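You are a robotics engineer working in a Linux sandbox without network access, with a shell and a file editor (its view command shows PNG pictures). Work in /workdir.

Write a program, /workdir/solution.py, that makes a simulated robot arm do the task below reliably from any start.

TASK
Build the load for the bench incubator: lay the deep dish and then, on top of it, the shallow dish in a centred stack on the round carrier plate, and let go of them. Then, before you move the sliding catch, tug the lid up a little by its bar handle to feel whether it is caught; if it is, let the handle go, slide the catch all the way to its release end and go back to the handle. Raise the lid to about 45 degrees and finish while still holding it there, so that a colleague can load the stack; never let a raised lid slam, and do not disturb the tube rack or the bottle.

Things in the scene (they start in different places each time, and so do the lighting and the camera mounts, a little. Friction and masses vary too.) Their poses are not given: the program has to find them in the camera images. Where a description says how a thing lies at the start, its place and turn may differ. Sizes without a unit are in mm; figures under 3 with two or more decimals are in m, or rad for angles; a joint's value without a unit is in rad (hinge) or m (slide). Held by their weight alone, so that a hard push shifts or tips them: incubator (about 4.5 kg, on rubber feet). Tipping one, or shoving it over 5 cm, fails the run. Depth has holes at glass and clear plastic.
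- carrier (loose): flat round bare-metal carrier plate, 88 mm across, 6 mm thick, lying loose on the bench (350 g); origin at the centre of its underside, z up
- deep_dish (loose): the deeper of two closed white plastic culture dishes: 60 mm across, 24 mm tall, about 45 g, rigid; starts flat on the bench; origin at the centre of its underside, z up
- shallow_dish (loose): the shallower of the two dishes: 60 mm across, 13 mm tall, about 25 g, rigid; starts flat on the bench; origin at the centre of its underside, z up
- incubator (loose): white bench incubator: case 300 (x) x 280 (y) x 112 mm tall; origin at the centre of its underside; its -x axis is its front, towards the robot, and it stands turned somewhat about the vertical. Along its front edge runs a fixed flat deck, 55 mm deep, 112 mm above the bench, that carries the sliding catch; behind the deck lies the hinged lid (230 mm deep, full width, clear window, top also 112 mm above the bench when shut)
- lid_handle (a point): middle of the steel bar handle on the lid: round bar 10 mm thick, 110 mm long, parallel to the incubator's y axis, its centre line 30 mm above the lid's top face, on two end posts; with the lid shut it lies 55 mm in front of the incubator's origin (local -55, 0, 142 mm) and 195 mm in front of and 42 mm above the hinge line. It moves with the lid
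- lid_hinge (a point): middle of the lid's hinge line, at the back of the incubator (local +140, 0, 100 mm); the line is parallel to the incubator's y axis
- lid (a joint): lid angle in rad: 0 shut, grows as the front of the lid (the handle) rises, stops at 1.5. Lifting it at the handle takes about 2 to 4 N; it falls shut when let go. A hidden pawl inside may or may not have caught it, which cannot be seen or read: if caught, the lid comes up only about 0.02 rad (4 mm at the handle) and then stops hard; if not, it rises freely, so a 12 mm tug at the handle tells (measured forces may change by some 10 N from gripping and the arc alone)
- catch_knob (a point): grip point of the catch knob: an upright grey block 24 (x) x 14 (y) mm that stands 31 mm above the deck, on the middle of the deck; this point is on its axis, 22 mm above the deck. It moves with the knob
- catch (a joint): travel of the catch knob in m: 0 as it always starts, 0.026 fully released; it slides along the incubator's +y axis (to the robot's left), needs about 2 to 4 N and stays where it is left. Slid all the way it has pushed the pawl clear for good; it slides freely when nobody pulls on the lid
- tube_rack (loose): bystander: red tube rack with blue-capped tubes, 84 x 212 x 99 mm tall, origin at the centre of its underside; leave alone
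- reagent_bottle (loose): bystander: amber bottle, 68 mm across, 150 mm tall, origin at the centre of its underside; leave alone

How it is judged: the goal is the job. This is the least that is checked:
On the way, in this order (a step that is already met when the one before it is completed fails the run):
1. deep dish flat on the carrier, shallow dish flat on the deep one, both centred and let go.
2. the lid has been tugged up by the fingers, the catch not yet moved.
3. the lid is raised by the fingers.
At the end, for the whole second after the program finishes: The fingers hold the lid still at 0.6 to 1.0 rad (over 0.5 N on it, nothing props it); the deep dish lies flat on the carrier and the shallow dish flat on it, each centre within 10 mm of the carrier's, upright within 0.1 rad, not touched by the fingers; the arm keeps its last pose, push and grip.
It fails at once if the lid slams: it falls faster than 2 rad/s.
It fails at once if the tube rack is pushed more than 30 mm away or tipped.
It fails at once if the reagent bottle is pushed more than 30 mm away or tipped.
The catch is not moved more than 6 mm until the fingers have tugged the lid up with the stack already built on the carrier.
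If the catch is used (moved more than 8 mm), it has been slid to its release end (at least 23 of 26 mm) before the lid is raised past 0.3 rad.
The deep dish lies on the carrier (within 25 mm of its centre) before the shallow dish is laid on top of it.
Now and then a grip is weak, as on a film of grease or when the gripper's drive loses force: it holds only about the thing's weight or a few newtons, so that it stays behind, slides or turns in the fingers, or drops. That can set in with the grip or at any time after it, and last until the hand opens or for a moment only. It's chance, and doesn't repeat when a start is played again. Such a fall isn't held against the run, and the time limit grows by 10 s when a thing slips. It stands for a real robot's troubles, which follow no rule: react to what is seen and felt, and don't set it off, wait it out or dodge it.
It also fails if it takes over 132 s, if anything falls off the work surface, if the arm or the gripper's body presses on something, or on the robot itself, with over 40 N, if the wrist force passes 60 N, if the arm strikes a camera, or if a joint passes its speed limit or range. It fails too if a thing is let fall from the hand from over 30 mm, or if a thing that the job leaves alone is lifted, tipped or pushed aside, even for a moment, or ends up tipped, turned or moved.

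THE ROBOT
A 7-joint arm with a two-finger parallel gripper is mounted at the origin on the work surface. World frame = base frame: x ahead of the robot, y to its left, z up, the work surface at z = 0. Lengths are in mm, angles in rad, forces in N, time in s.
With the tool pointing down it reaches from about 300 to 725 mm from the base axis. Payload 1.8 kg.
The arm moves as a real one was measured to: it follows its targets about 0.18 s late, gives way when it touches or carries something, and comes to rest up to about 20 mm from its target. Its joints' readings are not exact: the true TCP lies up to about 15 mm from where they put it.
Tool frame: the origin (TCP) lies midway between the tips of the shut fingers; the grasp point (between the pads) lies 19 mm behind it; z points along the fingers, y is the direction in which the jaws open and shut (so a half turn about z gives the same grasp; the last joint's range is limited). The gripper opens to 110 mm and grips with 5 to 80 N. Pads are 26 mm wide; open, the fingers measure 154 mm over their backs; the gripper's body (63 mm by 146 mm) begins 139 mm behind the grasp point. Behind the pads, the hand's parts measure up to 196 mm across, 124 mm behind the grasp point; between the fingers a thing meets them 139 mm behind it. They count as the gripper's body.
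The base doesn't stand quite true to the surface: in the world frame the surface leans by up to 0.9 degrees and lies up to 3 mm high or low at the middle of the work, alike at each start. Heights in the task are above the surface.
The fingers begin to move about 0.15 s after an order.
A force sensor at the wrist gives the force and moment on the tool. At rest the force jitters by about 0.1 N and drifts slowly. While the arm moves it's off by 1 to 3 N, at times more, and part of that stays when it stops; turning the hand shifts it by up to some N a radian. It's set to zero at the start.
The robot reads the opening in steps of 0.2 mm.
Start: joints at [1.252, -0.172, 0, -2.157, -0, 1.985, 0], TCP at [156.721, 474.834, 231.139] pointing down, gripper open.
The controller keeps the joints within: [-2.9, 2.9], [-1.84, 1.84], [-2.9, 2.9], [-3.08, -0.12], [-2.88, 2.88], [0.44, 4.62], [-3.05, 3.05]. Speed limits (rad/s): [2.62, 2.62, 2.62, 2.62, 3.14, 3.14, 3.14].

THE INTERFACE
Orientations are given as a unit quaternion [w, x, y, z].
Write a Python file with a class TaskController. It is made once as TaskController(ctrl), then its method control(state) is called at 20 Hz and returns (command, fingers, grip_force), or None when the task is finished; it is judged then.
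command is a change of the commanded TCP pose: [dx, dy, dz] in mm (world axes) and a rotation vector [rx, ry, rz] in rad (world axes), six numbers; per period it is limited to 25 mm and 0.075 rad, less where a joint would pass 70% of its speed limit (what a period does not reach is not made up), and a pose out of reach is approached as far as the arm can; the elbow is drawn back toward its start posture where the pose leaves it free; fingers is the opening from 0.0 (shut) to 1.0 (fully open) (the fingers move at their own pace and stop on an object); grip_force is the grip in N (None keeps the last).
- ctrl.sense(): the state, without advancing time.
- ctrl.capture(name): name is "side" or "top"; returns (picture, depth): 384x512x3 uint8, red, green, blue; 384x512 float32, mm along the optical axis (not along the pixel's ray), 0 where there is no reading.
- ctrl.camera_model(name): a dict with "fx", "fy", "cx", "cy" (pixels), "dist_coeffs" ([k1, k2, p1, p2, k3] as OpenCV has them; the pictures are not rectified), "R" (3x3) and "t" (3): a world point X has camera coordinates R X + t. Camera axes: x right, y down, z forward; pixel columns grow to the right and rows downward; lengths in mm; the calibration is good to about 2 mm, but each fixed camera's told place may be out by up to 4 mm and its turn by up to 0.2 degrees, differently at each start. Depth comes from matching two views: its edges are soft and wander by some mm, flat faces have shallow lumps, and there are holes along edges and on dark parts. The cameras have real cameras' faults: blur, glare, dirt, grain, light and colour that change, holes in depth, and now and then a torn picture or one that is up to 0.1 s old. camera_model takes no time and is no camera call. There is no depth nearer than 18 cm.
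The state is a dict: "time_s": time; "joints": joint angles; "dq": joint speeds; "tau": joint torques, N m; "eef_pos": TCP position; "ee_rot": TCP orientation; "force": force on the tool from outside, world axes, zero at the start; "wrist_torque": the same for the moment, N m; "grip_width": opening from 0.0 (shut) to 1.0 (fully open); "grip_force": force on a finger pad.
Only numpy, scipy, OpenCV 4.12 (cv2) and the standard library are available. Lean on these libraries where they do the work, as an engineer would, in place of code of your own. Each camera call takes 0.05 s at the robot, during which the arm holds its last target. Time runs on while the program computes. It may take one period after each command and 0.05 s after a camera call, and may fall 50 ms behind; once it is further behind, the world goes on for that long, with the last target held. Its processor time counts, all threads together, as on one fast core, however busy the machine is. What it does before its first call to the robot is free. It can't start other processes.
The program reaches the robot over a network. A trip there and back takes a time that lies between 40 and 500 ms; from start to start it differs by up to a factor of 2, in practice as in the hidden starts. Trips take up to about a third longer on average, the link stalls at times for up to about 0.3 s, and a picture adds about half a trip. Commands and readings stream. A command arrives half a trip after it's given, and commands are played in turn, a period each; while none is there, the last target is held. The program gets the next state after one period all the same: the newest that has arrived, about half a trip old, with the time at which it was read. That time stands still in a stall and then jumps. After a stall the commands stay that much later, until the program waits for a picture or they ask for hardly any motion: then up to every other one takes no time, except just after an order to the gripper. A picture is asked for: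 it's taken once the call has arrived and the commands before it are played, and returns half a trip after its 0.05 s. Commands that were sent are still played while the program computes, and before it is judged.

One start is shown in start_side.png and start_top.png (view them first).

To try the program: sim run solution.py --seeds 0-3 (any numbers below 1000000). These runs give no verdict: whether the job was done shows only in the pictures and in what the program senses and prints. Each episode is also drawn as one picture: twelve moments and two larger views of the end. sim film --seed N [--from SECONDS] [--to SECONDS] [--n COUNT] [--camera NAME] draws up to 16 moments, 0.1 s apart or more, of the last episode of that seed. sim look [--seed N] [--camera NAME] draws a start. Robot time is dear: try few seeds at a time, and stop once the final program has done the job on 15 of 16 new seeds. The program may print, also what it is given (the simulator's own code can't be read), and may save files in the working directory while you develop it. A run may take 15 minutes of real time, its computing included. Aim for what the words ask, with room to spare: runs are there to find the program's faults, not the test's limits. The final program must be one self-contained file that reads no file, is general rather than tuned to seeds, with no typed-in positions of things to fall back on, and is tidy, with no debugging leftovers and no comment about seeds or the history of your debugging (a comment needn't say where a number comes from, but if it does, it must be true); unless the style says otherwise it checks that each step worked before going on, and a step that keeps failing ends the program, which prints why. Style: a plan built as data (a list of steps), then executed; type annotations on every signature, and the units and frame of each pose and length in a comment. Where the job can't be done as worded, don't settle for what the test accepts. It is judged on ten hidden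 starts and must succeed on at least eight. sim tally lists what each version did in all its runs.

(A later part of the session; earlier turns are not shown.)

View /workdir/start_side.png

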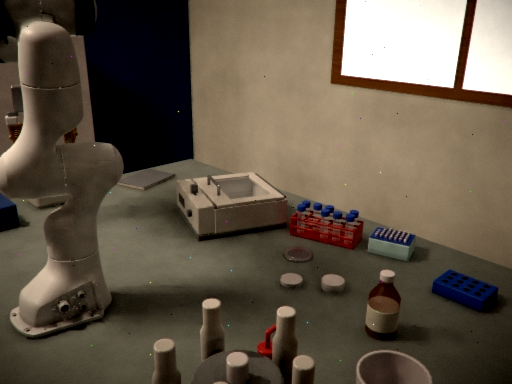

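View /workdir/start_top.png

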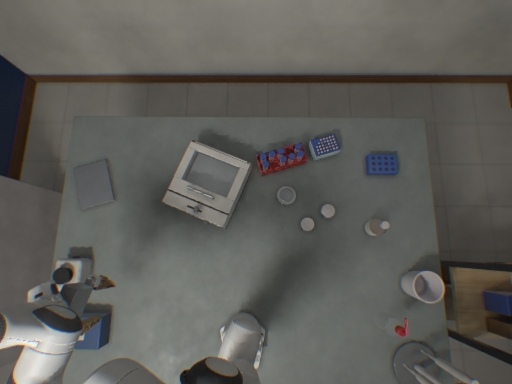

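```bash
cd /workdir; cat > solution.py <<'E'
"""Stack two culture dishes on a carrier plate, then open an incubator's lid and hold it.

The top camera finds the things, the side camera finds the hand (whose joint readings are
inexact), and the wrist's force sensor finds contacts. The job is the list of steps in
`Job.plan`; `execute` runs it.

Units: mm, rad, N and s; places in a picture in pixels.
Frames:
  world     the robot's base frame as the top camera sees it. The side camera is registered to
            it, and the arm's readings are corrected to it by looking at the hand.
  reading   the base frame as the arm's joint readings have it.
  tool      origin between the fingertips, z along the fingers, y along the jaws' travel.
  case      the incubator's: origin at the centre of its underside, -x its front, z up.
A "height" is measured from the bench, which is not quite the world's z = 0.
"""
from __future__ import annotations

from collections import deque
from dataclasses import dataclass, replace
from functools import partial
from typing import Any, Callable, Generator, Sequence

import cv2
import numpy as np
from scipy import ndimage
from scipy.spatial import ConvexHull
from scipy.spatial.transform import Rotation, Slerp

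cv2.setNumThreads(1)

Array = np.ndarray
Motion = Generator[Array, None, Any]  # yields one six-number arm command per period

PERIOD = 0.05                         # s
UP = np.array([0.0, 0.0, 1.0])        # world


@dataclass(frozen=True)
class Disc:
    """A flat round thing."""
    name: str
    radius: float     # mm
    thickness: float  # mm


CARRIER = Disc("carrier", 44.0, 6.0)
DEEP = Disc("deep dish", 30.0, 24.0)
SHALLOW = Disc("shallow dish", 30.0, 13.0)
STACKED_ON = {DEEP: 6.0, SHALLOW: 30.0}       # mm, height of each dish's underside in the stack

# The incubator, in mm, case frame.
CASE_TOP = (np.array([-150.0, -140.0, 112.0]),    # opposite corners of the deck and the shut lid
            np.array([140.0, 140.0, 112.0]))
DECK_HEIGHT = 112.0
HANDLE = np.array([-55.0, 0.0, 142.0])        # lid shut
HINGE = np.array([140.0, 0.0, 100.0])
KNOB = np.array([-122.5, 0.0, 134.0])         # its y is measured in the picture
KNOB_WIDTH = 14.0                             # along y
CATCH_TRAVEL = 26.0                           # along +y
BAR_THICKNESS = 10.0

BOTTLE_RADIUS, BOTTLE_HEIGHT = 34.0, 150.0    # mm

# The hand, in mm, tool frame.
JAW_TRAVEL = 110.0
PAD_WIDTH = 26.0
GRASP_DEPTH = 19.0                            # of the grasp point behind the fingertips
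BODY = (np.array([-25.0, -73.0, -230.0]),     # opposite corners, as it shows in the pictures
        np.array([25.0, 73.0, -158.0]))
# Side outlines as (distance outward from the pad's face, z), read off the pictures.
FINGER = np.array([[0, 0], [2, 0], [22, -45], [33, -80], [39, -118], [0, -120]], float)
FINGER_MOUNT = np.array([[11, -117], [42, -117], [42, -139], [11, -139]], float)

# The searched part of the bench, in and just beyond the arm's reach: mm, world.
CELL = 4.0
GRID = np.stack(np.meshgrid(np.arange(180.0, 860.0, CELL), np.arange(-680.0, 600.0, CELL),
                            indexing="ij"), axis=-1)

SAFE_HEIGHT = 190.0       # mm: fingertips this high clear everything, even before the hand is seen
DISH_OPENING = 88.0       # mm, jaws around a dish
BAR_OPENING = 38.0        # mm, jaws around the handle
DISH_GRIP, BAR_GRIP = 20.0, 40.0   # N
CENTRED = 5.0             # mm: a dish farther than this from the carrier's centre is laid again
HAND_TILT = 0.25          # rad: at the incubator the hand leans towards the robot, which saves reach
TUG = 12.0                # mm at the handle
CAUGHT_PULL = 10.0        # N: a free lid takes 2 to 4
LID_GOAL = np.pi / 4      # rad
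STICTION = 3.5            # mm by which the target must lead the arm before it starts to move
MAX_FORCE = 35.0          # N at the wrist: a movement is broken off above this


class StepFailed(Exception):
    """A step did not work; the message says why."""


# ---------------------------------------------------------------------------------- geometry

def unit(vector: Array) -> Array:
    return vector / np.linalg.norm(vector)


def azimuth(point: Array) -> float:
    """Direction (rad) of a point or vector (mm, world) about the world's z."""
    return float(np.arctan2(point[1], point[0]))


def wrap(angle: float | Array, period: float) -> float | Array:
    """The angle (rad) brought within half a period of zero."""
    return (angle + period / 2) % period - period / 2


def combinations(*lines: Sequence[float]) -> Array:
    """Every combination of the lines' values, one to a row."""
    return np.stack(np.meshgrid(*lines), axis=-1).reshape(-1, len(lines))


def box(low: Array, high: Array) -> Array:
    """All corners (mm) of the axis-parallel box with these opposite corners (mm)."""
    return combinations(*zip(low, high))


def cylinder(disc: Disc, top: Array) -> Array:
    """Rim points (mm, world) of a level disc whose top face is centred on `top` (mm, world)."""
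    a = np.linspace(0, 2 * np.pi, 36, endpoint=False)
    rim = top + disc.radius * np.column_stack([np.cos(a), np.sin(a), np.zeros_like(a)])
    return np.vstack([rim, rim - disc.thickness * UP])


def hand_parts(opening: float) -> list[Array]:
    """Corners (mm, tool) of the hand's convex parts, the body first; `opening` in mm."""
    parts = [box(*BODY)]
    for outline, half_width in ((FINGER, PAD_WIDTH / 2), (FINGER_MOUNT, PAD_WIDTH / 2 + 2)):
        for side in (-1, 1):
            parts.append(np.array([[x, side * (opening / 2 + y), z]
                                   for x in (-half_width, half_width) for y, z in outline]))
    return parts


def swing(start: Array, end: Array, share: float) -> Array:
    """The point (mm) a share of the way from start to end (mm), going round the robot's base."""
    ends = np.array([[np.hypot(p[0], p[1]), azimuth(p), p[2]] for p in (start, end)])
    radius, angle, z = ends[0] + share * (ends[1] - ends[0])
    return np.array([radius * np.cos(angle), radius * np.sin(angle), z])


def eased(duration: float) -> Array:
    """Shares of a movement, one per period, that start and stop gently; `duration` in s."""
    periods = max(2, int(np.ceil(duration / PERIOD)))
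    return 0.5 - 0.5 * np.cos(np.linspace(0, np.pi, periods + 1)[1:])


def clearance(obstacles: Array, tcp: Array, yaw: float, opening: float, load: float = 0.0) -> float:
    """Sideways gap (mm) between the upright hand and the nearest obstacle that reaches up to it.

    `obstacles` are top points of solid columns and `tcp` the hand's place (mm, world); `yaw` is
    in rad; `opening` and `load`, the radius of a held dish, in mm.
    """
    near = obstacles[obstacles[:, 2] > tcp[2]] - tcp
    if len(near) == 0:
        return np.inf
    x = np.abs(near[:, :2] @ [np.cos(yaw), np.sin(yaw)])
    y = np.abs(near[:, :2] @ [-np.sin(yaw), np.cos(yaw)])
    back = np.interp(near[:, 2], -FINGER[1:-1, 1], FINGER[1:-1, 0] + 4)
    half_x = np.where(near[:, 2] > 130, BODY[1][0] + 7, PAD_WIDTH / 2)
    gap = np.hypot(np.maximum(x - half_x, 0), np.maximum(y - opening / 2 - back, 0))
    return float(np.minimum(gap, np.hypot(x, y) - load).min())


@dataclass(frozen=True)
class Bench:
    """The bench's plane: z = slope . (x, y) + level, in mm, world."""
    slope: Array
    level: float

    @property
    def lean(self) -> Rotation:
        """Turns the world's z onto the bench's normal."""
        return Rotation.from_rotvec([self.slope[1], -self.slope[0], 0])

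    def height(self, points: Array) -> Array:
        """Height (mm) of points (mm, world) above the bench."""
        return points[..., 2] - points[..., :2] @ self.slope - self.level

    def point(self, at: Array, height: float) -> Array:
        """The point or points (mm, world) `height` mm above the bench at the x and y of `at`."""
        z = at[..., :2] @ self.slope + self.level + height
        return np.concatenate([at[..., :2], z[..., None]], axis=-1)

    def upright(self, yaw: float) -> Rotation:
        """Tool orientation (world) with the fingers square to the bench and tool x at `yaw` rad."""
        return self.lean * Rotation.from_euler("xz", [np.pi, yaw])


@dataclass(frozen=True)
class Incubator:
    origin: Array      # mm, world
    turn: Rotation     # case frame to world
    knob_y: float      # mm, case frame, as the catch starts

    def point(self, local: Array) -> Array:
        """From mm in the case frame to mm in the world."""
        return self.origin + self.turn.apply(local)

    def local(self, points: Array) -> Array:
        """From mm in the world to mm in the case frame."""
        return self.turn.apply(points - self.origin, inverse=True)

    def handle(self, angle: float) -> Array:
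        """The handle's middle (mm, world) with the lid at `angle` rad."""
        return self.point(HINGE + Rotation.from_euler("y", angle).apply(HANDLE - HINGE))

    @property
    def hand_turn(self) -> Rotation:
        """Tool orientation (world) for the handle and the catch: the jaws close across the bar."""
        return self.turn * Rotation.from_euler("xzy", [np.pi, np.pi / 2, -HAND_TILT])


@dataclass(frozen=True)
class Sighting:
    """Where a disc is seen."""
    top: Array     # mm, world: the centre of its top face
    tilt: float    # rad, against the bench


# ---------------------------------------------------------------------------------- cameras

class Camera:
    """A fixed camera; a world point X (mm) has camera coordinates R X + t."""

    def __init__(self, name: str, model: dict[str, Any]) -> None:
        self.name = name
        self.R, self.t = np.array(model["R"], float), np.array(model["t"], float)
        self.K = np.array([[model["fx"], 0, model["cx"]], [0, model["fy"], model["cy"]], [0, 0, 1]])
        self.distortion = np.array(model["dist_coeffs"], float)
        pixels = np.stack(np.meshgrid(np.arange(512.0), np.arange(384.0)), axis=-1)
        flat = cv2.undistortPoints(pixels.reshape(-1, 1, 2), self.K, self.distortion)
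        # World direction of each pixel, in mm per mm of depth.
        self.rays = np.dstack([flat.reshape(384, 512, 2), np.ones((384, 512))]) @ self.R

    @property
    def place(self) -> Array:
        """mm, world."""
        return -self.R.T @ self.t

    def project(self, points: Array) -> Array:
        """Pixels (column, row) of points (mm, world)."""
        pixels, _ = cv2.projectPoints(points.reshape(-1, 3), cv2.Rodrigues(self.R)[0], self.t,
                                      self.K, self.distortion)
        return pixels.reshape(*points.shape[:-1], 2).astype(np.float32)

    def shifted(self, point: Array, pixels: Array, depth: float = 0.0) -> Array:
        """The point (mm, world) moved by `pixels` in the picture and by `depth` mm of depth."""
        local = self.R @ point + self.t
        local[:2] += pixels * local[2] / np.diag(self.K)[:2]
        return self.R.T @ (local * (1 + depth / local[2]) - self.t)

    def at_z(self, point: Array, z: float) -> Array:
        """Where the line of sight through `point` (mm, world) has this world z (mm)."""
        ray = point - self.place
        return self.place + ray * (z - self.place[2]) / ray[2]


class View:
    """One or more pictures of a still scene, merged."""

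    def __init__(self, camera: Camera, shots: Sequence[tuple[Array, Array]]) -> None:
        self.camera = camera
        depths = np.stack([depth for _, depth in shots])
        readings = np.count_nonzero(depths, axis=0)
        self.depth = np.where(readings > 0, depths.sum(axis=0) / np.maximum(readings, 1), np.nan)
        picture = np.mean([picture for picture, _ in shots], axis=0, dtype=np.float32)
        tone = cv2.GaussianBlur(np.sqrt(picture + 4), (0, 0), 0.6)
        self.gradient = [cv2.Scharr(tone, -1, *order, scale=1 / 32) for order in ((1, 0), (0, 1))]

    @property
    def points(self) -> Array:
        """The point (mm, world) seen in each pixel; NaN where there is no depth."""
        return self.camera.place + self.camera.rays * self.depth[..., None]

    def outline(self, parts: Sequence[Array]) -> tuple[Array, Array]:
        """Pixels along the joint silhouette of convex parts (corners in mm, world), and normals."""
        hulls = [cv2.convexHull(self.camera.project(part))[:, 0] for part in parts]
        spots, normals = [], []
        for hull in hulls:
            sides = np.roll(hull, -1, axis=0) - hull
            lengths = np.linalg.norm(sides, axis=1)
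            ends = np.cumsum(lengths)
            for along in np.arange(0.5, ends[-1], max(1.5, ends[-1] / 120)):
                i = int(np.searchsorted(ends, along))
                tangent = sides[i] / lengths[i]
                spot = hull[i] + tangent * (along - ends[i] + lengths[i])
                if all(cv2.pointPolygonTest(other, tuple(map(float, spot)), True) < -0.5
                       for other in hulls if other is not hull):
                    spots.append(spot)
                    normals.append([tangent[1], -tangent[0]])
        return np.array(spots, np.float32), np.array(normals, np.float32)

    def match(self, parts: Sequence[Array], pivot: Array, reach: int,
              max_roll: float = 0.0) -> tuple[Array, float, float]:
        """Lay the silhouette of convex parts (corners in mm, world) on the picture's edges.

        Tries shifts up to `reach` pixels and rolls up to `max_roll` rad about `pivot` (mm, world).
        Returns the best shift (pixels), its roll (rad, about the line of sight) and its contrast:
        its edge strength over that of a typical wrong place.
        """
        spots, normals = self.outline(parts)
        lever = (spots - self.camera.project(pivot))[:, ::-1] * [-1, 1]

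        def strengths(trials: Array) -> Array:
            at = (spots + trials[:, None, :2] + trials[:, None, 2:] * lever).astype(np.float32)
            across = sum(cv2.remap(g, at, None, cv2.INTER_LINEAR) * normals[:, [axis]]
                         for axis, g in enumerate(self.gradient))
            return (np.einsum("ijk,ijk->ij", across, across) ** 0.35).mean(axis=1)

        def spread(shift: float, shifts: int, roll: float) -> Array:
            line = np.linspace(-shift, shift, shifts)
            return combinations(line, line, np.linspace(-roll, roll, 5 if roll else 1))

        trials = spread(reach, 2 * reach + 1, max_roll)
        scores = strengths(trials)
        typical = float(np.median(scores)) + 1e-6
        for shrink in (1.0, 0.4, 0.15):
            trials = trials[scores.argmax()] + spread(0.8 * shrink, 5, 0.4 * max_roll * shrink)
            scores = strengths(trials)
        best = trials[scores.argmax()]
        return best[:2], float(best[2]), float(scores.max()) / typical

    def depth_excess(self, part: Array) -> float:
        """How much farther off (mm) a convex part (corners in mm, world) is seen; NaN if unseen."""
        mask = np.zeros(self.depth.shape, np.uint8)
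        cv2.fillConvexPoly(mask, cv2.convexHull(self.camera.project(part).round().astype(np.int32)), 1)
        inside = cv2.erode(mask, np.ones((7, 7), np.uint8)) > 0
        faces = ConvexHull(part).equations
        outside = faces[:, :3] @ self.camera.place + faces[:, 3]
        closing = -self.camera.rays[inside] @ faces[outside > 0, :3].T
        excess = self.depth[inside] - (outside[outside > 0] / closing).max(axis=1)
        excess = excess[np.abs(excess) < 35]
        return float(np.median(excess)) if len(excess) > 60 else np.nan


# ---------------------------------------------------------------------------------- perception

def on_grid(points: Array) -> Array:
    """Which of the points (mm, world) lie over the searched part of the bench."""
    return ((points[..., :2] > GRID[0, 0]) & (points[..., :2] < GRID[-1, -1])).all(axis=-1)


def find_bench(view: View) -> Bench:
    """Fit a plane to what lies near the world's z = 0."""
    points = view.points[::2, ::2]
    points = points[on_grid(points) & (np.abs(points[..., 2]) < 25)]
    if len(points) < 1000:
        raise StepFailed("the bench is not seen")
    terms = np.column_stack([points[:, :2], np.ones(len(points))])
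    near = np.ones(len(points), bool)
    for band in (8, 5, 4, 4):
        fit = np.linalg.lstsq(terms[near], points[near, 2], rcond=None)[0]
        near = np.abs(terms @ fit - points[:, 2]) < band
    return Bench(fit[:2], float(fit[2]))


def find_discs(view: View, bench: Bench, radius: float, low: float, high: float) -> list[Sighting]:
    """Discs of this radius (mm) with their tops `low` to `high` mm above the bench; clearest first.

    A flat patch that stands above its surroundings in the depth is a candidate; its round edge
    in the picture confirms it and gives the exact centre.
    """
    camera = view.camera
    seen = bench.height(view.points).astype(np.float32)
    holes = np.isnan(seen)
    seen[holes] = cv2.medianBlur(np.nan_to_num(seen), 5)[holes]
    floor = bench.point(GRID, 0.0)
    heights = np.clip(cv2.remap(seen, camera.project(floor), None, cv2.INTER_LINEAR), -10, 80)

    x, y = np.mgrid[-15:16, -15:16] * CELL
    r, sector = np.hypot(x, y), (np.arctan2(y, x) // (np.pi / 4)) % 8
    face, around = r < radius - 7, (r > radius + 5) & (r < radius + 15)

    def mean(image: Array, where: Array, weight: float | Array = 1.0) -> Array:
        return cv2.filter2D(image, -1, (where * weight / where.sum()).astype(np.float32))

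    top = mean(heights, face)
    spread = np.mean(x[face] ** 2)
    slope = np.hypot(mean(heights, face, x), mean(heights, face, y)) / spread
    rough = np.sqrt(np.maximum(mean(heights ** 2, face) - top ** 2 - slope ** 2 * spread, 0))
    drops = np.sort([top - mean(heights, around & (sector == k)) for k in range(8)], axis=0)
    score = np.where((top > low) & (top < high) & (rough < 3.5), drops[2:5].mean(axis=0) - rough, 0)
    peaks = np.argwhere((score > 0.4 * low) & (score == ndimage.maximum_filter(score, 11)))

    found = []
    for cell in map(tuple, peaks):
        centre = camera.at_z(floor[cell], floor[cell][2] + top[cell])
        pixels, _, contrast = view.match([cylinder(Disc("", radius, 0.0), centre)], centre, 3)
        if contrast > 1.6:
            centre = camera.at_z(camera.shifted(centre, pixels), centre[2])
            found.append((contrast, Sighting(centre, float(np.arctan(slope[cell])))))
    return [sighting for _, sighting in sorted(found, key=lambda entry: -entry[0])]


def find_dishes(view: View, bench: Bench, carrier: Array) -> dict[Disc, Sighting]:
    """The dishes that show, told apart by their height; `carrier` is its centre in mm, world."""
    dishes: dict[Disc, Sighting] = {}
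    for sighting in find_discs(view, bench, DEEP.radius, 9, 55)[:2]:
        height = bench.height(sighting.top)
        gap = np.linalg.norm((sighting.top - carrier)[:2])
        # On the carrier a dish lies 6 mm higher, and with one edge on it about half that.
        own = height - np.interp(gap, [42, 46, 72, 76], [6, 4, 3, 0])
        dishes.setdefault(DEEP if 18.5 < own < 30.5 else SHALLOW, sighting)
    return dishes


def find_incubator(view: View, bench: Bench) -> Incubator:
    """Find the case by its flat top, its front by the handle, and the knob on its deck."""
    points = view.points
    heights = bench.height(points)
    level = np.abs(heights - DECK_HEIGHT) < 7
    level &= ndimage.binary_opening(level, np.ones((2, 2)))
    labels, count = ndimage.label(cv2.dilate(level.astype(np.uint8), np.ones((5, 5), np.uint8)))
    if count == 0:
        raise StepFailed("the incubator is not seen")
    face = points[level & (labels == np.bincount(labels[level]).argmax())]
    centre, size, degrees = cv2.minAreaRect(face[:, :2].astype(np.float32))
    if np.abs(np.sort(size) - np.sort((CASE_TOP[1] - CASE_TOP[0])[:2])).max() > 25:
        raise StepFailed("nothing of the incubator's size is seen")
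    raised = points[(heights > HANDLE[2] - 10) & (heights < HANDLE[2] + 15)]

    def placed(middle: Array, yaw: float) -> Incubator:
        turn = bench.lean * Rotation.from_euler("z", yaw)
        return Incubator(middle - turn.apply(np.mean(CASE_TOP, axis=0)), turn, 0.0)

    def near(case: Incubator, spot: Array, half: Sequence[float]) -> Array:
        local = case.local(raised)
        return local[(np.abs(local - spot)[:, :2] < half).all(axis=1)]

    middle = bench.point(np.array(centre), DECK_HEIGHT)
    yaw = max(np.radians(degrees + 90 * np.arange(4)),
              key=lambda trial: len(near(placed(middle, trial), HANDLE, (15, 65))))
    pixels, roll, _ = view.match([placed(middle, yaw).point(box(*CASE_TOP))], middle, 2, 0.03)
    case = placed(view.camera.at_z(view.camera.shifted(middle, pixels), middle[2]), yaw - roll)
    bar, knob = near(case, HANDLE, (15, 65)), near(case, KNOB, (22, 50))
    if len(bar) < 15 or len(knob) < 4:
        raise StepFailed("the incubator's handle or catch is not seen")
    return replace(case, knob_y=float(knob[:, 1].mean()))


def find_obstacles(view: View, bench: Bench, case: Incubator, discs: Sequence[Array]) -> Array:
    """Top points (mm, world) of all that stands on the bench, but for the discs (centres in mm)."""
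    points = view.points
    heights = bench.height(points)
    standing = on_grid(points) & (heights > 10) & (heights < SAFE_HEIGHT - 15)
    points = points[standing & ndimage.binary_opening(standing, np.ones((2, 2)))]
    for centre in discs:
        points = points[(np.linalg.norm((points - centre)[:, :2], axis=1) > CARRIER.radius)
                        | (points[:, 2] > centre[2] + 10)]
    # The bottle's glass gives no depth, so its body is filled in below its cap.
    cap = points[(np.abs(bench.height(points) - BOTTLE_HEIGHT) < 8)
                 & (np.abs(case.local(points)[:, :2]).max(axis=1) > 165)]
    if len(cap):
        body = cylinder(Disc("bottle", BOTTLE_RADIUS, 0.0), np.median(cap, axis=0))
        points = np.vstack([points, body])
    points = points[np.argsort(-points[:, 2])]
    _, highest = np.unique((points[:, :2] // 6).astype(int) @ [1, 1000], return_index=True)
    return points[highest]


def find_lid_angle(view: View, case: Incubator) -> float:
    """The lid's angle (rad), from the depth of its two side rails."""
    points = view.points
    local = case.local(points[on_grid(points)]) - HINGE
    radius = np.hypot(local[:, 0], local[:, 2])
    rail = (np.abs(np.abs(local[:, 1]) - 105) < 28) & (radius > 110) & (radius < 220)
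    angles = (np.arctan2(local[rail, 2], -local[rail, 0])
              - np.arcsin((DECK_HEIGHT - HINGE[2]) / radius[rail]))
    angles = angles[(angles > -0.035) & (angles < 1.55)]
    counts, edges = np.histogram(angles, np.arange(-0.04, 1.6, 0.04))
    if counts.max() < 20:
        raise StepFailed("the lid is not seen")
    return float(np.median(angles[np.abs(angles - edges[counts.argmax()] - 0.02) < 0.06]))


def register(view: View, bench: Bench, parts: Sequence[Array]) -> None:
    """Shift the view's camera so that it sees these parts (mm, world) and the bench where they are."""
    camera = view.camera
    middle = np.vstack(parts).mean(axis=0)
    pixels, _, contrast = view.match(parts, middle, 6)
    if contrast < 1.3:
        raise StepFailed("the two cameras' pictures cannot be matched")
    camera.t = camera.t + camera.R @ (camera.shifted(middle, pixels) - middle)
    points = view.points
    heights = bench.height(points)
    around = (np.linalg.norm(points[..., :2] - middle[:2], axis=-1) < 220) & (np.abs(heights) < 10)
    seen = camera.at_z(middle, middle[2] + np.median(heights[around]))
    camera.t = camera.t + camera.R @ (seen - middle)


def find_hand(view: View, tcp: Array, turn: Rotation, opening: float,
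              reach: int) -> tuple[Array, Rotation] | None:
    """The TCP (mm, world) and tool orientation as seen, or None if the picture is unclear.

    Searches within `reach` pixels of the guess `tcp` (mm, world) and `turn`; `opening` in mm.
    """
    camera = view.camera
    parts = [tcp + turn.apply(part) for part in hand_parts(opening)]
    middle = tcp + turn.apply([0, 0, BODY[1][2] / 2])
    pixels, roll, contrast = view.match(parts, middle, reach, 0.05)
    rolled = Rotation.from_rotvec(roll * unit(middle - camera.place))
    excess = view.depth_excess(camera.shifted(middle, pixels) + rolled.apply(parts[0] - middle))
    if contrast < 1.4 or np.isnan(excess):
        return None
    return camera.shifted(middle, pixels, excess) + rolled.apply(tcp - middle), rolled * turn


# ---------------------------------------------------------------------------------- the arm

class Arm:
    """Movements in the world frame, for an arm that is late, soft, sticky and inexactly read."""

    def __init__(self, state: dict[str, Any]) -> None:
        self.state = state
        self.recent: deque[dict[str, Any]] = deque([state], maxlen=4)
        self.target = self.reading.copy()          # mm, reading frame: the commanded TCP
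        self.target_turn = self.reading_turn       # reading frame
        self.offset = np.zeros(3)                  # mm: world minus reading, at the TCP
        self.doubt = 12.0 ** 2 * np.eye(3)         # mm^2: covariance of the offset
        self.lean = Rotation.identity()            # from read to true orientation
        self.jaws = JAW_TRAVEL                     # mm, ordered opening
        self.grip = DISH_GRIP                      # N
        self.holding: float | None = None          # mm: width of what the fingers hold
        self.force_zero = np.zeros(3)              # N, world
        self.round_trip = 0.5                      # s, of the link to the robot
        self.last_moved = -np.inf                  # s: time of the newest state at the last movement

    def update(self, state: dict[str, Any]) -> None:
        self.state = state
        if state["time_s"] > self.recent[-1]["time_s"]:
            self.recent.append(state)

    @property
    def time(self) -> float:
        return self.state["time_s"]

    @property
    def reading(self) -> Array:
        """The TCP in mm, reading frame."""
        return np.asarray(self.state["eef_pos"], float)

    @property
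    def reading_turn(self) -> Rotation:
        return Rotation.from_quat(np.roll(self.state["ee_rot"], -1))

    @property
    def position(self) -> Array:
        """The TCP in mm, world."""
        return self.reading + self.offset

    @property
    def aim(self) -> Array:
        """The commanded TCP in mm, world."""
        return self.target + self.offset

    @property
    def opening(self) -> float:
        """mm."""
        return self.state["grip_width"] * JAW_TRAVEL

    @property
    def force(self) -> Array:
        """Force on the hand (N, world) since it was last zeroed, lightly smoothed."""
        return np.mean([state["force"] for state in list(self.recent)[-2:]], axis=0) - self.force_zero

    def zero_force(self) -> None:
        self.force_zero = np.mean([state["force"] for state in self.recent], axis=0)

    def observe(self, direction: Array, along: float, sigma: float) -> None:
        """Kalman update of the offset: the TCP is `along` +- `sigma` mm in a world direction."""
        gain = self.doubt @ direction / (direction @ self.doubt @ direction + sigma ** 2)
        self.offset = self.offset + gain * (along - direction @ self.position)
        self.doubt = self.doubt - np.outer(gain, direction @ self.doubt)

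    def send(self, target: Array, turn: Rotation | None = None) -> Motion:
        """One period's command towards a pose (mm, reading frame); watches the grip and the force."""
        turn = self.target_turn if turn is None else turn
        command = np.concatenate([target - self.target, (turn * self.target_turn.inv()).as_rotvec()])
        if np.abs(command).max() > 1e-6:
            self.last_moved = self.time
        self.target, self.target_turn = target, turn
        before = np.linalg.norm(self.state["force"])
        yield command
        if self.holding is not None and self.opening < self.holding - min(6.0, 0.5 * self.holding):
            self.holding = None
            raise StepFailed("it slipped out of the fingers")
        if np.linalg.norm(self.state["force"]) > MAX_FORCE >= before:
            raise StepFailed("the hand met something")

    def wait(self, duration: float) -> Motion:
        """Hold the target for `duration` s."""
        for _ in range(int(round(duration / PERIOD))):
            yield from self.send(self.target)

    def settle(self) -> Motion:
        """Wait until the last command has been played and the readings have come to rest."""
        for _ in range(50):
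            first, last = self.recent[0], self.recent[-1]
            moved = np.linalg.norm(last["eef_pos"] - first["eef_pos"])
            if (self.time > self.last_moved + self.round_trip + 0.3
                    and moved <= 4.0 * (last["time_s"] - first["time_s"])):
                return
            yield from self.send(self.target)

    def glide(self, goal: Array, turn: Rotation | None = None, speed: float = 450.0) -> Motion:
        """Move the target smoothly to `goal` (mm, world) and `turn`, at most at `speed` mm/s."""
        start, end = self.target, goal - self.offset
        end_turn = self.target_turn if turn is None else self.lean.inv() * turn
        turns = Slerp([0, 1], Rotation.concatenate([self.target_turn, end_turn]))
        length = np.linalg.norm(np.diff([swing(start, end, s) for s in np.linspace(0, 1, 6)], axis=0),
                                axis=1).sum()
        angle = (end_turn * self.target_turn.inv()).magnitude()
        self.doubt = self.doubt + (0.012 * length) ** 2 * np.eye(3)
        for share in eased(max(np.pi / 2 * length / speed, np.pi / 2 * angle / 1.3,
                               np.sqrt(length / 250))):
            yield from self.send(swing(start, end, share), turns(min(share, 1.0)))

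    def shift(self, step: Array, speed: float = 450.0) -> Motion:
        """Move the target by `step` (mm, world)."""
        yield from self.glide(self.aim + step, speed=speed)

    def align(self, goal: Array, flat: float, vertical: float, rounds: int = 4) -> Motion:
        """Bring the arm itself within `flat` mm sideways and `vertical` mm of `goal` (mm, world).

        The arm stops short of its target and sticks, so the target is put beyond the goal.
        Returns the error (mm, world) that is left.
        """
        axes = Rotation.from_euler("z", azimuth(goal)).as_matrix().T   # outward, across, up
        yield from self.settle()
        for _ in range(rounds):
            error = axes @ (goal - self.position)
            wrong = np.abs(error) > [flat, flat, vertical]
            if not wrong.any():
                break
            lead, way = axes @ (self.target - self.reading), np.sign(error)
            step = error + way * np.clip(STICTION - way * lead, 0, 2 * STICTION)
            yield from self.shift(axes.T @ np.where(wrong, step, 0))
            yield from self.settle()
        return goal - self.position

    def push(self, direction: Array, speed: float, distance: float, force: float) -> Motion:
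        """Creep in a world direction at `speed` mm/s until `force` N resists; says whether it did.

        Gives up when the arm has gone `distance` mm. The target's lead over the arm is bounded,
        which bounds the force however late the readings come.
        """
        start, max_lead = self.position, 16.0 + force
        for _ in range(int(((distance + max_lead) / speed + 2.5) / PERIOD)):
            if -self.force @ direction > force:
                return True
            if (self.position - start) @ direction > distance:
                break
            room = max_lead - (self.target - self.reading) @ direction
            yield from self.send(self.target + direction * np.clip(room, 0, speed * PERIOD))
        return False

    def move_jaws(self, opening: float, speed: float = 80.0) -> Motion:
        """Order the jaws to `opening` mm at `speed` mm/s."""
        while abs(opening - self.jaws) > 1e-6:
            self.jaws += float(np.clip(opening - self.jaws, -speed * PERIOD, speed * PERIOD))
            yield from self.send(self.target)

    def grasp(self, width: float, grip: float) -> Motion:
        """Close on a thing `width` mm wide with `grip` N, and check that it is in the fingers."""
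        self.grip = grip
        yield from self.move_jaws(max(width - 8, 0.0), 60.0)
        self.jaws = 0.0
        yield from self.wait(self.round_trip + 0.45)
        for _ in range(20):
            if abs(self.recent[0]["grip_width"] * JAW_TRAVEL - self.opening) < 0.5:
                break
            yield from self.wait(PERIOD)
        if abs(self.opening - width) > 4.5:
            raise StepFailed(f"the fingers closed to {self.opening:.0f} mm, not {width:.0f} mm")
        self.holding = self.opening

    def release(self, opening: float) -> Motion:
        """Open the jaws gently to `opening` mm, and check that they did."""
        self.holding = None
        self.jaws = min(self.opening, opening)
        yield from self.move_jaws(opening)
        for _ in range(50):
            if self.opening > opening - 5:
                return
            yield from self.wait(PERIOD)
        raise StepFailed("the fingers do not open")


# ---------------------------------------------------------------------------------- the job

@dataclass(frozen=True)
class Step:
    name: str
    action: Callable[[], Motion]                  # raises StepFailed unless its own check passes
    needed: Callable[[], bool] = lambda: True
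    tries: int = 4
    retry_from: str | None = None                 # an earlier step to go back to after a failure


@dataclass(frozen=True)
class Grip:
    """How a dish was taken."""
    dish: Disc
    centre: Array       # mm, world: where the dish lay
    reading: Array      # mm, reading frame: the TCP then
    yaw: float          # rad, of the tool then
    tips_above: float   # mm, of the fingertips above the dish's underside
    place_yaw: float    # rad, of the tool for laying it down


class Job:
    """What is known of the scene, and the steps that work on it."""

    bench: Bench
    case: Incubator
    carrier: Array                  # mm, world: the centre of its top face
    dishes: dict[Disc, Sighting]
    fixtures: Array                 # mm, world: top points of everything but the three discs
    grip: Grip

    def __init__(self, ctrl: Any, arm: Arm, cameras: dict[str, Camera]) -> None:
        self.ctrl, self.arm, self.cameras = ctrl, arm, cameras
        self.hand_seen = False
        self.dishes_stale = False
        self.caught = False
        self.lid_angle = 0.0        # rad: where on the lid's arc the hand has been sent

    def plan(self) -> list[Step]:
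        return [
            Step("survey the bench", self.survey),
            Step("lay the deep dish on the carrier", partial(self.stack, [DEEP]), tries=5),
            Step("lay the shallow dish on the deep one", partial(self.stack, [DEEP, SHALLOW]), tries=5),
            Step("tug the lid", self.tug_lid),
            Step("release the catch", self.release_catch, needed=lambda: self.caught),
            Step("raise the lid and hold it", self.raise_lid, retry_from="release the catch"),
        ]

    # ------------------------------------------------------------------ looking

    def look(self, name: str, pictures: int = 1) -> View:
        shots = [self.ctrl.capture(name) for _ in range(pictures)]
        self.arm.update(self.ctrl.sense())
        return View(self.cameras[name], shots)

    def survey(self) -> Motion:
        """Find everything, and register the side camera to the top one."""
        yield from self.arm.wait(PERIOD)
        shots, times = [], []
        for name in ("top", "side") * 2:
            shots.append(self.ctrl.capture(name))
            times.append(self.ctrl.sense()["time_s"])
        # A picture takes one and a half round trips and one period.
        self.arm.round_trip = float(np.clip((np.median(np.diff(times)) - PERIOD) / 1.5, 0.05, 0.6))
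        top, side = View(self.cameras["top"], shots[::2]), View(self.cameras["side"], shots[1::2])

        self.bench = bench = find_bench(top)
        self.case = find_incubator(top, bench)
        plates = find_discs(top, bench, CARRIER.radius, 3.5, 9)
        if not plates:
            raise StepFailed("the carrier is not seen")
        self.carrier = bench.point(plates[0].top, CARRIER.thickness)
        self.dishes = find_dishes(top, bench, self.carrier)
        if len(self.dishes) < 2:
            raise StepFailed("the two dishes are not both seen")
        tops = {CARRIER: self.carrier}
        tops.update({dish: bench.point(seen.top, dish.thickness) for dish, seen in self.dishes.items()})
        self.fixtures = find_obstacles(top, bench, self.case, list(tops.values()))
        register(side, bench, [cylinder(disc, centre) for disc, centre in tops.items()])

    def look_at_hand(self) -> Motion:
        """Correct the arm's readings, where it now stands, by the side camera."""
        arm, camera = self.arm, self.cameras["side"]
        for _ in range(3):
            yield from arm.settle()
            seen = find_hand(self.look("side"), arm.position, arm.lean * arm.reading_turn,
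                             arm.opening, 5 if self.hand_seen else 10)
            if seen is None:
                continue
            tcp, turn = seen
            sight = unit(tcp - camera.place)
            across = unit(np.cross(sight, UP))
            for direction, sigma in ((across, 0.8), (np.cross(across, sight), 1.5), (sight, 3.0)):
                arm.observe(direction, direction @ tcp, sigma)
            arm.lean = turn * arm.reading_turn.inv()
            self.hand_seen = True
            return
        if not self.hand_seen:
            raise StepFailed("the hand is not seen")

    def look_at_dishes(self) -> Motion:
        """Swing the empty hand out of the top camera's way and find the dishes again."""
        angle = azimuth(self.carrier) + 0.45
        aside = self.bench.point(400 * np.array([np.cos(angle), np.sin(angle)]), SAFE_HEIGHT)
        yield from self.arm.glide(self.bench.point(self.arm.aim, SAFE_HEIGHT))
        yield from self.arm.glide(aside)
        yield from self.arm.wait(0.2)
        self.dishes = find_dishes(self.look("top"), self.bench, self.carrier)
        self.dishes_stale = False

    # ------------------------------------------------------------------ the stack

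    def obstacles(self, without: Sequence[Disc]) -> Array:
        """Top points (mm, world) of everything on the bench but these discs."""
        tops = {CARRIER: self.carrier, **{dish: seen.top for dish, seen in self.dishes.items()}}
        return np.vstack([self.fixtures] + [cylinder(disc, top) for disc, top in tops.items()
                                            if disc not in without])

    def off_centre(self, dish: Disc) -> float:
        """How far (mm) a dish is seen from the carrier's axis; infinite unless it lies flat on its level."""
        seen = self.dishes.get(dish)
        if seen is None or seen.tilt > 0.1:
            return np.inf
        if abs(self.bench.height(seen.top) - STACKED_ON[dish] - dish.thickness) > 4:
            return np.inf
        return float(np.linalg.norm((seen.top - self.carrier)[:2]))

    def support_height(self, dish: Disc) -> float:
        """Height (mm) of what a dish lies on: the bench, the carrier or the deep dish."""
        underside = self.bench.height(self.dishes[dish].top) - dish.thickness
        levels = (0.0, STACKED_ON[DEEP], STACKED_ON[SHALLOW])
        return min(levels, key=lambda level: abs(level - underside))

    def choose_yaws(self, dish: Disc) -> tuple[float, float]:
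        """Tool yaws (rad) for taking and for laying a dish.

        Room for the fingers counts most. Next, the same yaw for both, which cancels errors along
        the pads; then jaws that travel across the side camera's view, where it measures best.
        """
        yaws = np.radians(np.arange(-90, 111, 7.5))
        ends = ((self.dishes[dish].top, self.support_height(dish)), (self.carrier, STACKED_ON[dish]))
        costs = []
        for centre, height in ends:
            others = self.obstacles([dish] + ([CARRIER] if height > 0 else []))
            others = others[np.linalg.norm((others - centre)[:, :2], axis=1) < 170]
            tcp = self.bench.point(centre, height + 2.5)
            room = np.array([clearance(others, tcp, yaw, DISH_OPENING) for yaw in yaws])
            askew = np.abs(wrap(yaws - azimuth(centre - self.cameras["side"].place), np.pi))
            twisted = np.abs(yaws - azimuth(centre)) > 2.4   # near the last joint's limit
            costs.append(np.maximum(25 - room, 0) + 2 * askew + 1000 * twisted)
        total = costs[0][:, None] + costs[1][None, :] + 6 * np.abs(yaws[:, None] - yaws[None, :])
        take, lay = np.unravel_index(total.argmin(), total.shape)
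        return float(yaws[take]), float(yaws[lay])

    def carry_height(self, grip: Grip) -> float:
        """The lowest fingertip height (mm) at which a held dish passes everything on its way."""
        others = self.obstacles([grip.dish])
        shares = np.linspace(0, 1, 14)
        lowest = max(STACKED_ON[grip.dish], self.bench.height(self.arm.position)) + 22
        for height in np.arange(lowest, SAFE_HEIGHT, 15):
            start, end = (self.bench.point(at, height - 18) for at in (self.arm.position, self.carrier))
            room = [clearance(others, swing(start, end, s), grip.yaw + s * (grip.place_yaw - grip.yaw),
                              2 * grip.dish.radius, grip.dish.radius) for s in shares]
            if min(room) > 20:
                return float(height)
        return SAFE_HEIGHT

    def take(self, dish: Disc) -> Motion:
        """Grip a dish with the fingertips just above what it lies on."""
        arm, bench = self.arm, self.bench
        centre, support = self.dishes[dish].top, self.support_height(dish)
        yaw, place_yaw = self.choose_yaws(dish)
        self.dishes_stale = True
        arm.jaws = DISH_OPENING
        yield from arm.glide(bench.point(centre, SAFE_HEIGHT), bench.upright(yaw))
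        if not self.hand_seen:
            yield from self.look_at_hand()
        yield from arm.glide(bench.point(centre, bench.height(centre) + 20), bench.upright(yaw), 250)
        yield from self.look_at_hand()
        yield from arm.align(bench.point(centre, bench.height(centre) + 15), 3.0, 12.0, rounds=2)
        arm.zero_force()

        tips_above = 2.5
        if support < STACKED_ON[SHALLOW]:
            yield from arm.shift(UP * (support + 9 - bench.height(arm.aim)), 50)
            if not (yield from arm.push(-UP, 14.0, 60.0, 3.0)):
                raise StepFailed("the fingertips do not find the bench")
            touched = bench.height(arm.position) - support
            if touched > 9:
                raise StepFailed(f"the fingertips touched something {touched:.0f} mm too high")
            floor = arm.position[2]
            yield from arm.shift(UP * (floor + tips_above + STICTION - arm.aim[2]))
        else:   # On the other dish there is no ledge to touch.
            floor, tips_above = bench.point(centre, support)[2], 4.0
            yield from arm.shift(UP * (floor + tips_above - arm.aim[2]), 50)
        error = yield from arm.align(np.append(centre[:2], floor + tips_above), 5.0, 1.5, rounds=3)
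        if np.linalg.norm(error[:2]) > 9 or abs(error[2]) > 4:
            raise StepFailed("the hand does not come to rest around the dish")
        yield from arm.grasp(2 * dish.radius, DISH_GRIP)
        self.grip = Grip(dish, centre, arm.reading, yaw, arm.position[2] - floor, place_yaw)

    def lay(self, grip: Grip) -> Motion:
        """Carry the held dish to the stack, set it down by feel and let go."""
        arm, bench = self.arm, self.bench
        height, rest = self.carry_height(grip), STACKED_ON[grip.dish] + grip.tips_above
        yield from arm.shift(UP * (height + STICTION - bench.height(arm.aim)), 150)
        yield from arm.glide(bench.point(self.carrier, height + STICTION),
                             bench.upright(grip.place_yaw), 220)
        yield from arm.glide(bench.point(self.carrier, rest + 14), speed=150)
        yield from self.look_at_hand()
        # The jaws centre the dish along their travel; along the pads it stays where it lay.
        along_pads = (grip.centre - grip.reading - arm.offset)[:2] @ [np.cos(grip.yaw), np.sin(grip.yaw)]
        spot = self.carrier[:2] - along_pads * np.array([np.cos(grip.place_yaw), np.sin(grip.place_yaw)])
        yield from arm.align(bench.point(spot, rest + 10), 1.5, 6.0)
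        arm.zero_force()
        if not (yield from arm.push(-UP, 10.0, 25.0, 2.0)):
            raise StepFailed("the dish meets nothing to rest on")
        yield from arm.shift(UP * (arm.position[2] - arm.aim[2]))
        yield from arm.release(DISH_OPENING - 8)

    def stack(self, dishes: Sequence[Disc]) -> Motion:
        """Lay the lowest of these dishes that is not in its place, and check the top one."""
        if self.arm.holding is None:
            if self.dishes_stale:
                yield from self.arm.release(DISH_OPENING)
                yield from self.look_at_dishes()
            if self.off_centre(dishes[-1]) <= CENTRED:
                return
            uncovered = [dish for dish in dishes if dish in self.dishes]
            loose = [dish for dish in uncovered if self.off_centre(dish) > CENTRED + 2 * (dish != dishes[-1])]
            if not loose:
                self.dishes_stale = True
                raise StepFailed(f"the {dishes[-1].name} is not seen")
            yield from self.take(loose[0])
        yield from self.lay(self.grip)
        yield from self.look_at_dishes()
        error = self.off_centre(dishes[-1])
        if error == np.inf:
            raise StepFailed(f"the {dishes[-1].name} is not seen lying flat in the stack")
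        if error > CENTRED:
            raise StepFailed(f"the {dishes[-1].name} lies {error:.1f} mm off centre")
        print(f"  the {dishes[-1].name} lies {error:.1f} mm from the carrier's centre")

    # ------------------------------------------------------------------ the lid

    @property
    def fingers_direction(self) -> Array:
        """Tool z at the incubator, world."""
        return self.case.hand_turn.apply(UP)

    def back_off(self) -> Motion:
        """Draw the hand back along its fingers until they are above the handle and the knob."""
        rise = HANDLE[2] + 30 - self.bench.height(self.arm.aim)
        if rise > 0:
            yield from self.arm.shift(self.fingers_direction * rise / self.fingers_direction[2], 200)

    def grasp_handle(self) -> Motion:
        """Take the shut lid's handle."""
        arm, case = self.arm, self.case
        yield from self.back_off()
        arm.jaws = BAR_OPENING
        tcp = case.handle(0.0) + GRASP_DEPTH * self.fingers_direction
        yield from arm.glide(tcp - 55 * self.fingers_direction, case.hand_turn)
        yield from self.look_at_hand()
        arm.zero_force()
        yield from arm.glide(tcp - 40 * self.fingers_direction, case.hand_turn)
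        yield from arm.glide(tcp, speed=70)
        error = yield from arm.align(tcp, 2.5, 2.5, rounds=3)
        if np.linalg.norm(error) > 8 or np.linalg.norm(arm.force) > 6:
            raise StepFailed("the fingers do not come to rest around the handle")
        arm.zero_force()
        yield from arm.grasp(BAR_THICKNESS, BAR_GRIP)
        self.lid_angle = 0.0

    def let_go_of_handle(self) -> Motion:
        """Lower the lid until it rests, and only then open the fingers."""
        arm = self.arm
        if arm.holding is not None:
            yield from self.swing_lid(0.0)
            yield from arm.settle()
            if not (yield from arm.push(-UP, 15.0, 30.0, 2.0)):
                raise StepFailed("the lid does not come to rest")
        yield from arm.release(BAR_OPENING)

    def swing_lid(self, angle: float) -> Motion:
        """Move the target along the handle's arc to a lid angle (rad)."""
        arm, case, start = self.arm, self.case, self.lid_angle
        for share in eased(0.3 + abs(angle - start) / 0.25):
            following = start + share * (angle - start)
            step = case.handle(following) - case.handle(self.lid_angle)
            self.lid_angle = following
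            yield from arm.send(arm.target + step)
            if angle > start and -arm.force @ unit(step) > 1.5 * CAUGHT_PULL:
                raise StepFailed("the lid resists")

    def tug(self) -> Motion:
        """Tug at the held handle and note whether the lid is caught; the camera checks what is felt."""
        arm, case = self.arm, self.case
        start = arm.position
        direction = unit(case.handle(0.06) - case.handle(0.0))
        target = arm.target
        yield from arm.push(direction, 12.0, TUG - 4, CAUGHT_PULL)
        radius = np.linalg.norm(HANDLE - HINGE)
        self.lid_angle = float((arm.target - target) @ direction / radius)
        yield from arm.settle()
        rise, pull = (arm.position - start) @ direction, -arm.force @ direction
        lid_rise = radius * find_lid_angle(self.look("top"), case)
        print(f"  tug: hand up {rise:.1f} mm, lid up {lid_rise:.1f} mm, pull {pull:.1f} N")
        if pull > 0.8 * CAUGHT_PULL and lid_rise < 8:
            self.caught = True
        elif lid_rise >= 8 and rise - lid_rise < 6:
            self.caught = False
        else:
            raise StepFailed("the handle slid in the fingers")

    def tug_lid(self) -> Motion:
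        if self.lid_angle or self.arm.holding is not None or self.arm.jaws == 0:
            yield from self.let_go_of_handle()
        yield from self.grasp_handle()
        yield from self.tug()
        print("  the lid is " + ("caught" if self.caught else "free"))

    def release_catch(self) -> Motion:
        """Let the handle go and push the knob to its end stop with the side of the shut fingers."""
        arm, case = self.arm, self.case
        yield from self.let_go_of_handle()
        yield from self.back_off()
        arm.jaws = 0.0
        slide = case.turn.apply([0.0, 1.0, 0.0])
        touching = case.point(np.array([KNOB[0], case.knob_y - (KNOB_WIDTH + PAD_WIDTH) / 2,
                                        DECK_HEIGHT + 11]))
        start = touching - 12 * slide
        yield from arm.glide(start - 50 * self.fingers_direction, case.hand_turn)
        yield from arm.glide(start, speed=80)
        yield from arm.align(start, 5.0, 3.5, rounds=2)
        arm.zero_force()
        stopped = yield from arm.push(slide, 16.0, 12 + CATCH_TRAVEL + 10, 8.0)
        yield from arm.settle()
        travel, force = (arm.position - touching) @ slide, -arm.force @ slide
        print(f"  catch: pushed {travel:.1f} mm, against {force:.1f} N at the end")
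        yield from arm.shift(slide * ((arm.position - arm.aim) @ slide - 10))
        if not stopped or force < 7 or abs(travel - CATCH_TRAVEL) > 8:
            raise StepFailed("the catch's end stop was not felt where it should be")
        self.caught = False

    def raise_lid(self) -> Motion:
        """Raise the lid to its goal, check it in the camera, and keep holding it."""
        arm = self.arm
        if arm.holding is None:
            yield from arm.release(BAR_OPENING)
            yield from self.grasp_handle()
            yield from self.tug()
            if self.caught:
                raise StepFailed("the lid is still caught")
        yield from self.swing_lid(LID_GOAL + 0.03)
        yield from arm.settle()
        angle = find_lid_angle(self.look("top"), self.case)
        if abs(angle - LID_GOAL) > 0.12:
            raise StepFailed(f"the lid is seen at {angle:.2f} rad")
        yield from arm.wait(0.5)
        print(f"  holding the lid at {np.degrees(angle):.0f} degrees")


def execute(plan: Sequence[Step], arm: Arm) -> Motion:
    """Run the steps in turn; a failed one is tried again, and one that keeps failing ends the run."""
    names = [step.name for step in plan]
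    failures = dict.fromkeys(names, 0)
    index = 0
    while index < len(plan):
        step = plan[index]
        try:
            if step.needed():
                print(f"{arm.time:5.1f} s  {step.name}")
                yield from step.action()
            index += 1
        except StepFailed as failure:
            failures[step.name] += 1
            print(f"{arm.time:5.1f} s  failed: {failure}")
            if failures[step.name] >= step.tries:
                print(f"Giving up: could not {step.name} in {step.tries} tries; last because {failure}.")
                return
            index = names.index(step.retry_from or step.name)
    print(f"{arm.time:5.1f} s  done")


class TaskController:
    def __init__(self, ctrl: Any) -> None:
        cameras = {name: Camera(name, ctrl.camera_model(name)) for name in ("top", "side")}
        self.arm = Arm(ctrl.sense())
        self.job = Job(ctrl, self.arm, cameras)
        self.motion = execute(self.job.plan(), self.arm)

    def control(self, state: dict[str, Any]) -> tuple[Array, float, float] | None:
        self.arm.update(state)
        command = next(self.motion, None)
        if command is None:
            return None
        return command, self.arm.jaws / JAW_TRAVEL, self.arm.grip
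E
cat > dev/mk.py <<'E'
# builds dev/logged.py = solution + logging wrapper
s=open('/workdir/solution.py').read()
s+='''

import pickle, os, sys, time as _t
_TC=TaskController
class _Ctrl:
    def __init__(s,c): s.c=c; s.shots=[]
    def sense(s): return s.c.sense()
    def camera_model(s,n): return s.c.camera_model(n)
    def capture(s,n):
        r=s.c.capture(n); s.shots.append((n,r,s.c.sense())); return r
class TaskController(_TC):
    def __init__(s,c):
        s.cc=_Ctrl(c); s.log=[]; super().__init__(s.cc)
    def where(s):
        g=s.motion; o=[]
        while g is not None and getattr(g,'gi_frame',None) is not None:
            o.append(g.gi_code.co_name); g=g.gi_yieldfrom
        return '/'.join(o[1:-1])
    def dump(s):
        j=s.job; cam={n:s.cc.camera_model(n) for n in('top','side')}
        tag='%d'%(abs(cam['top']['t'][0]*1000)%100000)
        pickle.dump(dict(log=s.log,shots=s.cc.shots,cam=cam,carrier=getattr(j,'carrier',None),case=(j.case.origin,j.case.turn.as_quat(),j.case.knob_y) if hasattr(j,'case') else None,side_t=j.cameras['side'].t,rt=s.arm.round_trip),open('/workdir/data/r%s.pkl'%tag,'wb')); return tag
    def control(s,st):
        try: r=super().control(st)
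        except Exception:
            print('log',s.dump()); raise
        a=s.arm
        s.log.append(dict(st=a.state,w=s.where(),target=a.target.copy(),tq=a.target_turn.as_quat(),off=a.offset.copy(),lean=a.lean.as_rotvec(),jaws=a.jaws,f0=a.force_zero.copy()))
        if r is None or (st['time_s']>128 and not hasattr(s,'dd')): s.dd=1; print('log',s.dump(),'rt %.2f'%a.round_trip)
        return r
'''
if __import__('os').path.exists('/workdir/dev/inject.py') and len(__import__('sys').argv)>1: s+=open('/workdir/dev/inject.py').read()
open('/workdir/dev/logged.py','w').write(s)
E
cat > dev/t2.py <<'E'
import sys; sys.path.insert(0,'/workdir')
from u import load; from solution import *; import time
np.set_printoptions(suppress=True,precision=1,linewidth=220)
class C:
    def __init__(s,d): s.d=d; s.k={'top':0,'side':0}; s.t=0
    def sense(s): return dict(s.d['st'],time_s=s.t)
    def camera_model(s,n): return s.d['cam'][n]
    def capture(s,n): s.k[n]+=1; s.t+=.5; return s.d['img'][n][s.k[n]%4]
for s in range(8):
    c=C(load(s)); T=TaskController(c); j=T.job; t0=time.process_time()
    list(j.survey()); t1=time.process_time()
    print(s,'%.2f'%(t1-t0),j.carrier,{d.name:(v.top,round(v.tilt,2)) for d,v in j.dishes.items()},j.case.origin,'%.1f'%j.case.knob_y,len(j.fixtures))
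    top=j.look('top'); P=top.points; L=j.case.local(P.reshape(-1,3)); m=(abs(L[:,0]+55)<15)&(abs(L[:,1])<65)&(L[:,2]>132)
    print('    bar',L[m].mean(0),'lid %.4f'%find_lid_angle(top,j.case),end=' ')
    for D in(DEEP,SHALLOW):
        y=j.choose_yaws(D); T.arm.state=dict(T.arm.state,eef_pos=j.bench.point(j.dishes[D].top,2))
        g=Grip(D,j.dishes[D].top,None,y[0],2,y[1])
        print(np.degrees(y),j.carry_height(g),round(clearance(j.obstacles([D]),T.arm.position,y[0],88)),end=' ')
    print('%.2f'%(time.process_time()-t1))
E
cd dev; OMP_NUM_THREADS=1 python3 t2.py
```

```text
0 0.22 [ 569.7 -154.2    3.2] {'shallow dish': (array([ 480.4, -214.7,    9.8]), 0.03), 'deep dish': (array([ 432.8, -350.2,   20.2]), 0.03)} [557.7 216.6   0.8] -14.8 2959
    bar [-52.5   1.3 141. ] lid 0.0036 [-7.5 -7.5] 43.0 31 [45. 45.] 52.0 49 0.03
1 0.21 [ 496.9 -145.9    0.5] {'shallow dish': (array([ 637.4, -236.7,    5.3]), 0.04), 'deep dish': (array([ 565.6, -326.1,   16.4]), 0.05)} [573.7 197.8  -1.7] -11.5 2929
    bar [-55.2   0.9 140.8] lid 0.0004 [37.5 37.5] 28.0 68 [37.5 37.5] 52.0 58 0.03
2 0.19 [ 623.7 -130.7    6.6] {'shallow dish': (array([ 664.6, -268.5,   12.9]), 0.03), 'deep dish': (array([ 376.9, -194.3,   24.9]), 0.01)} [476.1 232.9   3.8] -15.0 2953
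    bar [-53.8  -0.2 142. ] lid 0.0014 [45. 45.] 28.0 132 [37.5 37.5] 52.0 30 0.03
3 0.16 [441.4 -38.7   2.8] {'shallow dish': (array([ 497.2, -307.5,    8.5]), 0.01), 'deep dish': (array([ 565.7, -406. ,   18.3]), 0.06)} [471.3 285.4  -1.4] -17.3 2911
    bar [-53.5  -3.  141.4] lid 0.0042 [37.5 37.5] 43.0 34 [45. 45.] 52.0 29 0.03
4 0.17 [ 480.8 -101.1    4.5] {'shallow dish': (array([ 597.9, -229.4,    8.5]), 0.02), 'deep dish': (array([ 402.5, -291.2,   21.6]), 0.05)} [581.7 221.    0.4] -11.9 2883
    bar [-52.   -0.1 140.7] lid -0.0014 [45. 45.] 28.0 59 [45. 45.] 52.0 77 0.03
5 0.17 [ 544.3 -128.1    3.4] {'deep dish': (array([ 479.4, -378.1,   19. ]), 0.02), 'shallow dish': (array([ 580.9, -302.6,    8.8]), 0.03)} [541.6 241.1   0.7] -13.2 2920
    bar [-53.5  -0.1 140.8] lid 0.0027 [37.5 37.5] 43.0 83 [37.5 37.5] 52.0 82 0.03
6 0.17 [600.4   5.9   3.4] {'shallow dish': (array([ 417.3, -240.6,    9.9]), 0.05), 'deep dish': (array([ 567.1, -360. ,   19.8]), 0.03)} [529.1 341.1  -0.6] -14.0 2936
    bar [-51.9  -4.  141.1] lid 0.0009 [37.5 37.5] 133.0 93 [45. 45.] 97.0 101 0.05
7 0.17 [ 471.1 -155.9    3.6] {'deep dish': (array([ 581.4, -381.5,   19.8]), 0.01), 'shallow dish': (array([ 437.5, -422.2,    8.7]), 0.02)} [506.6 233.6   0.4] -14.5 2947
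    bar [-51.9  -1.2 140.8] lid 0.0011 [37.5 37.5] 28.0 93 [-82.5 -82.5] 52.0 28 0.03
```

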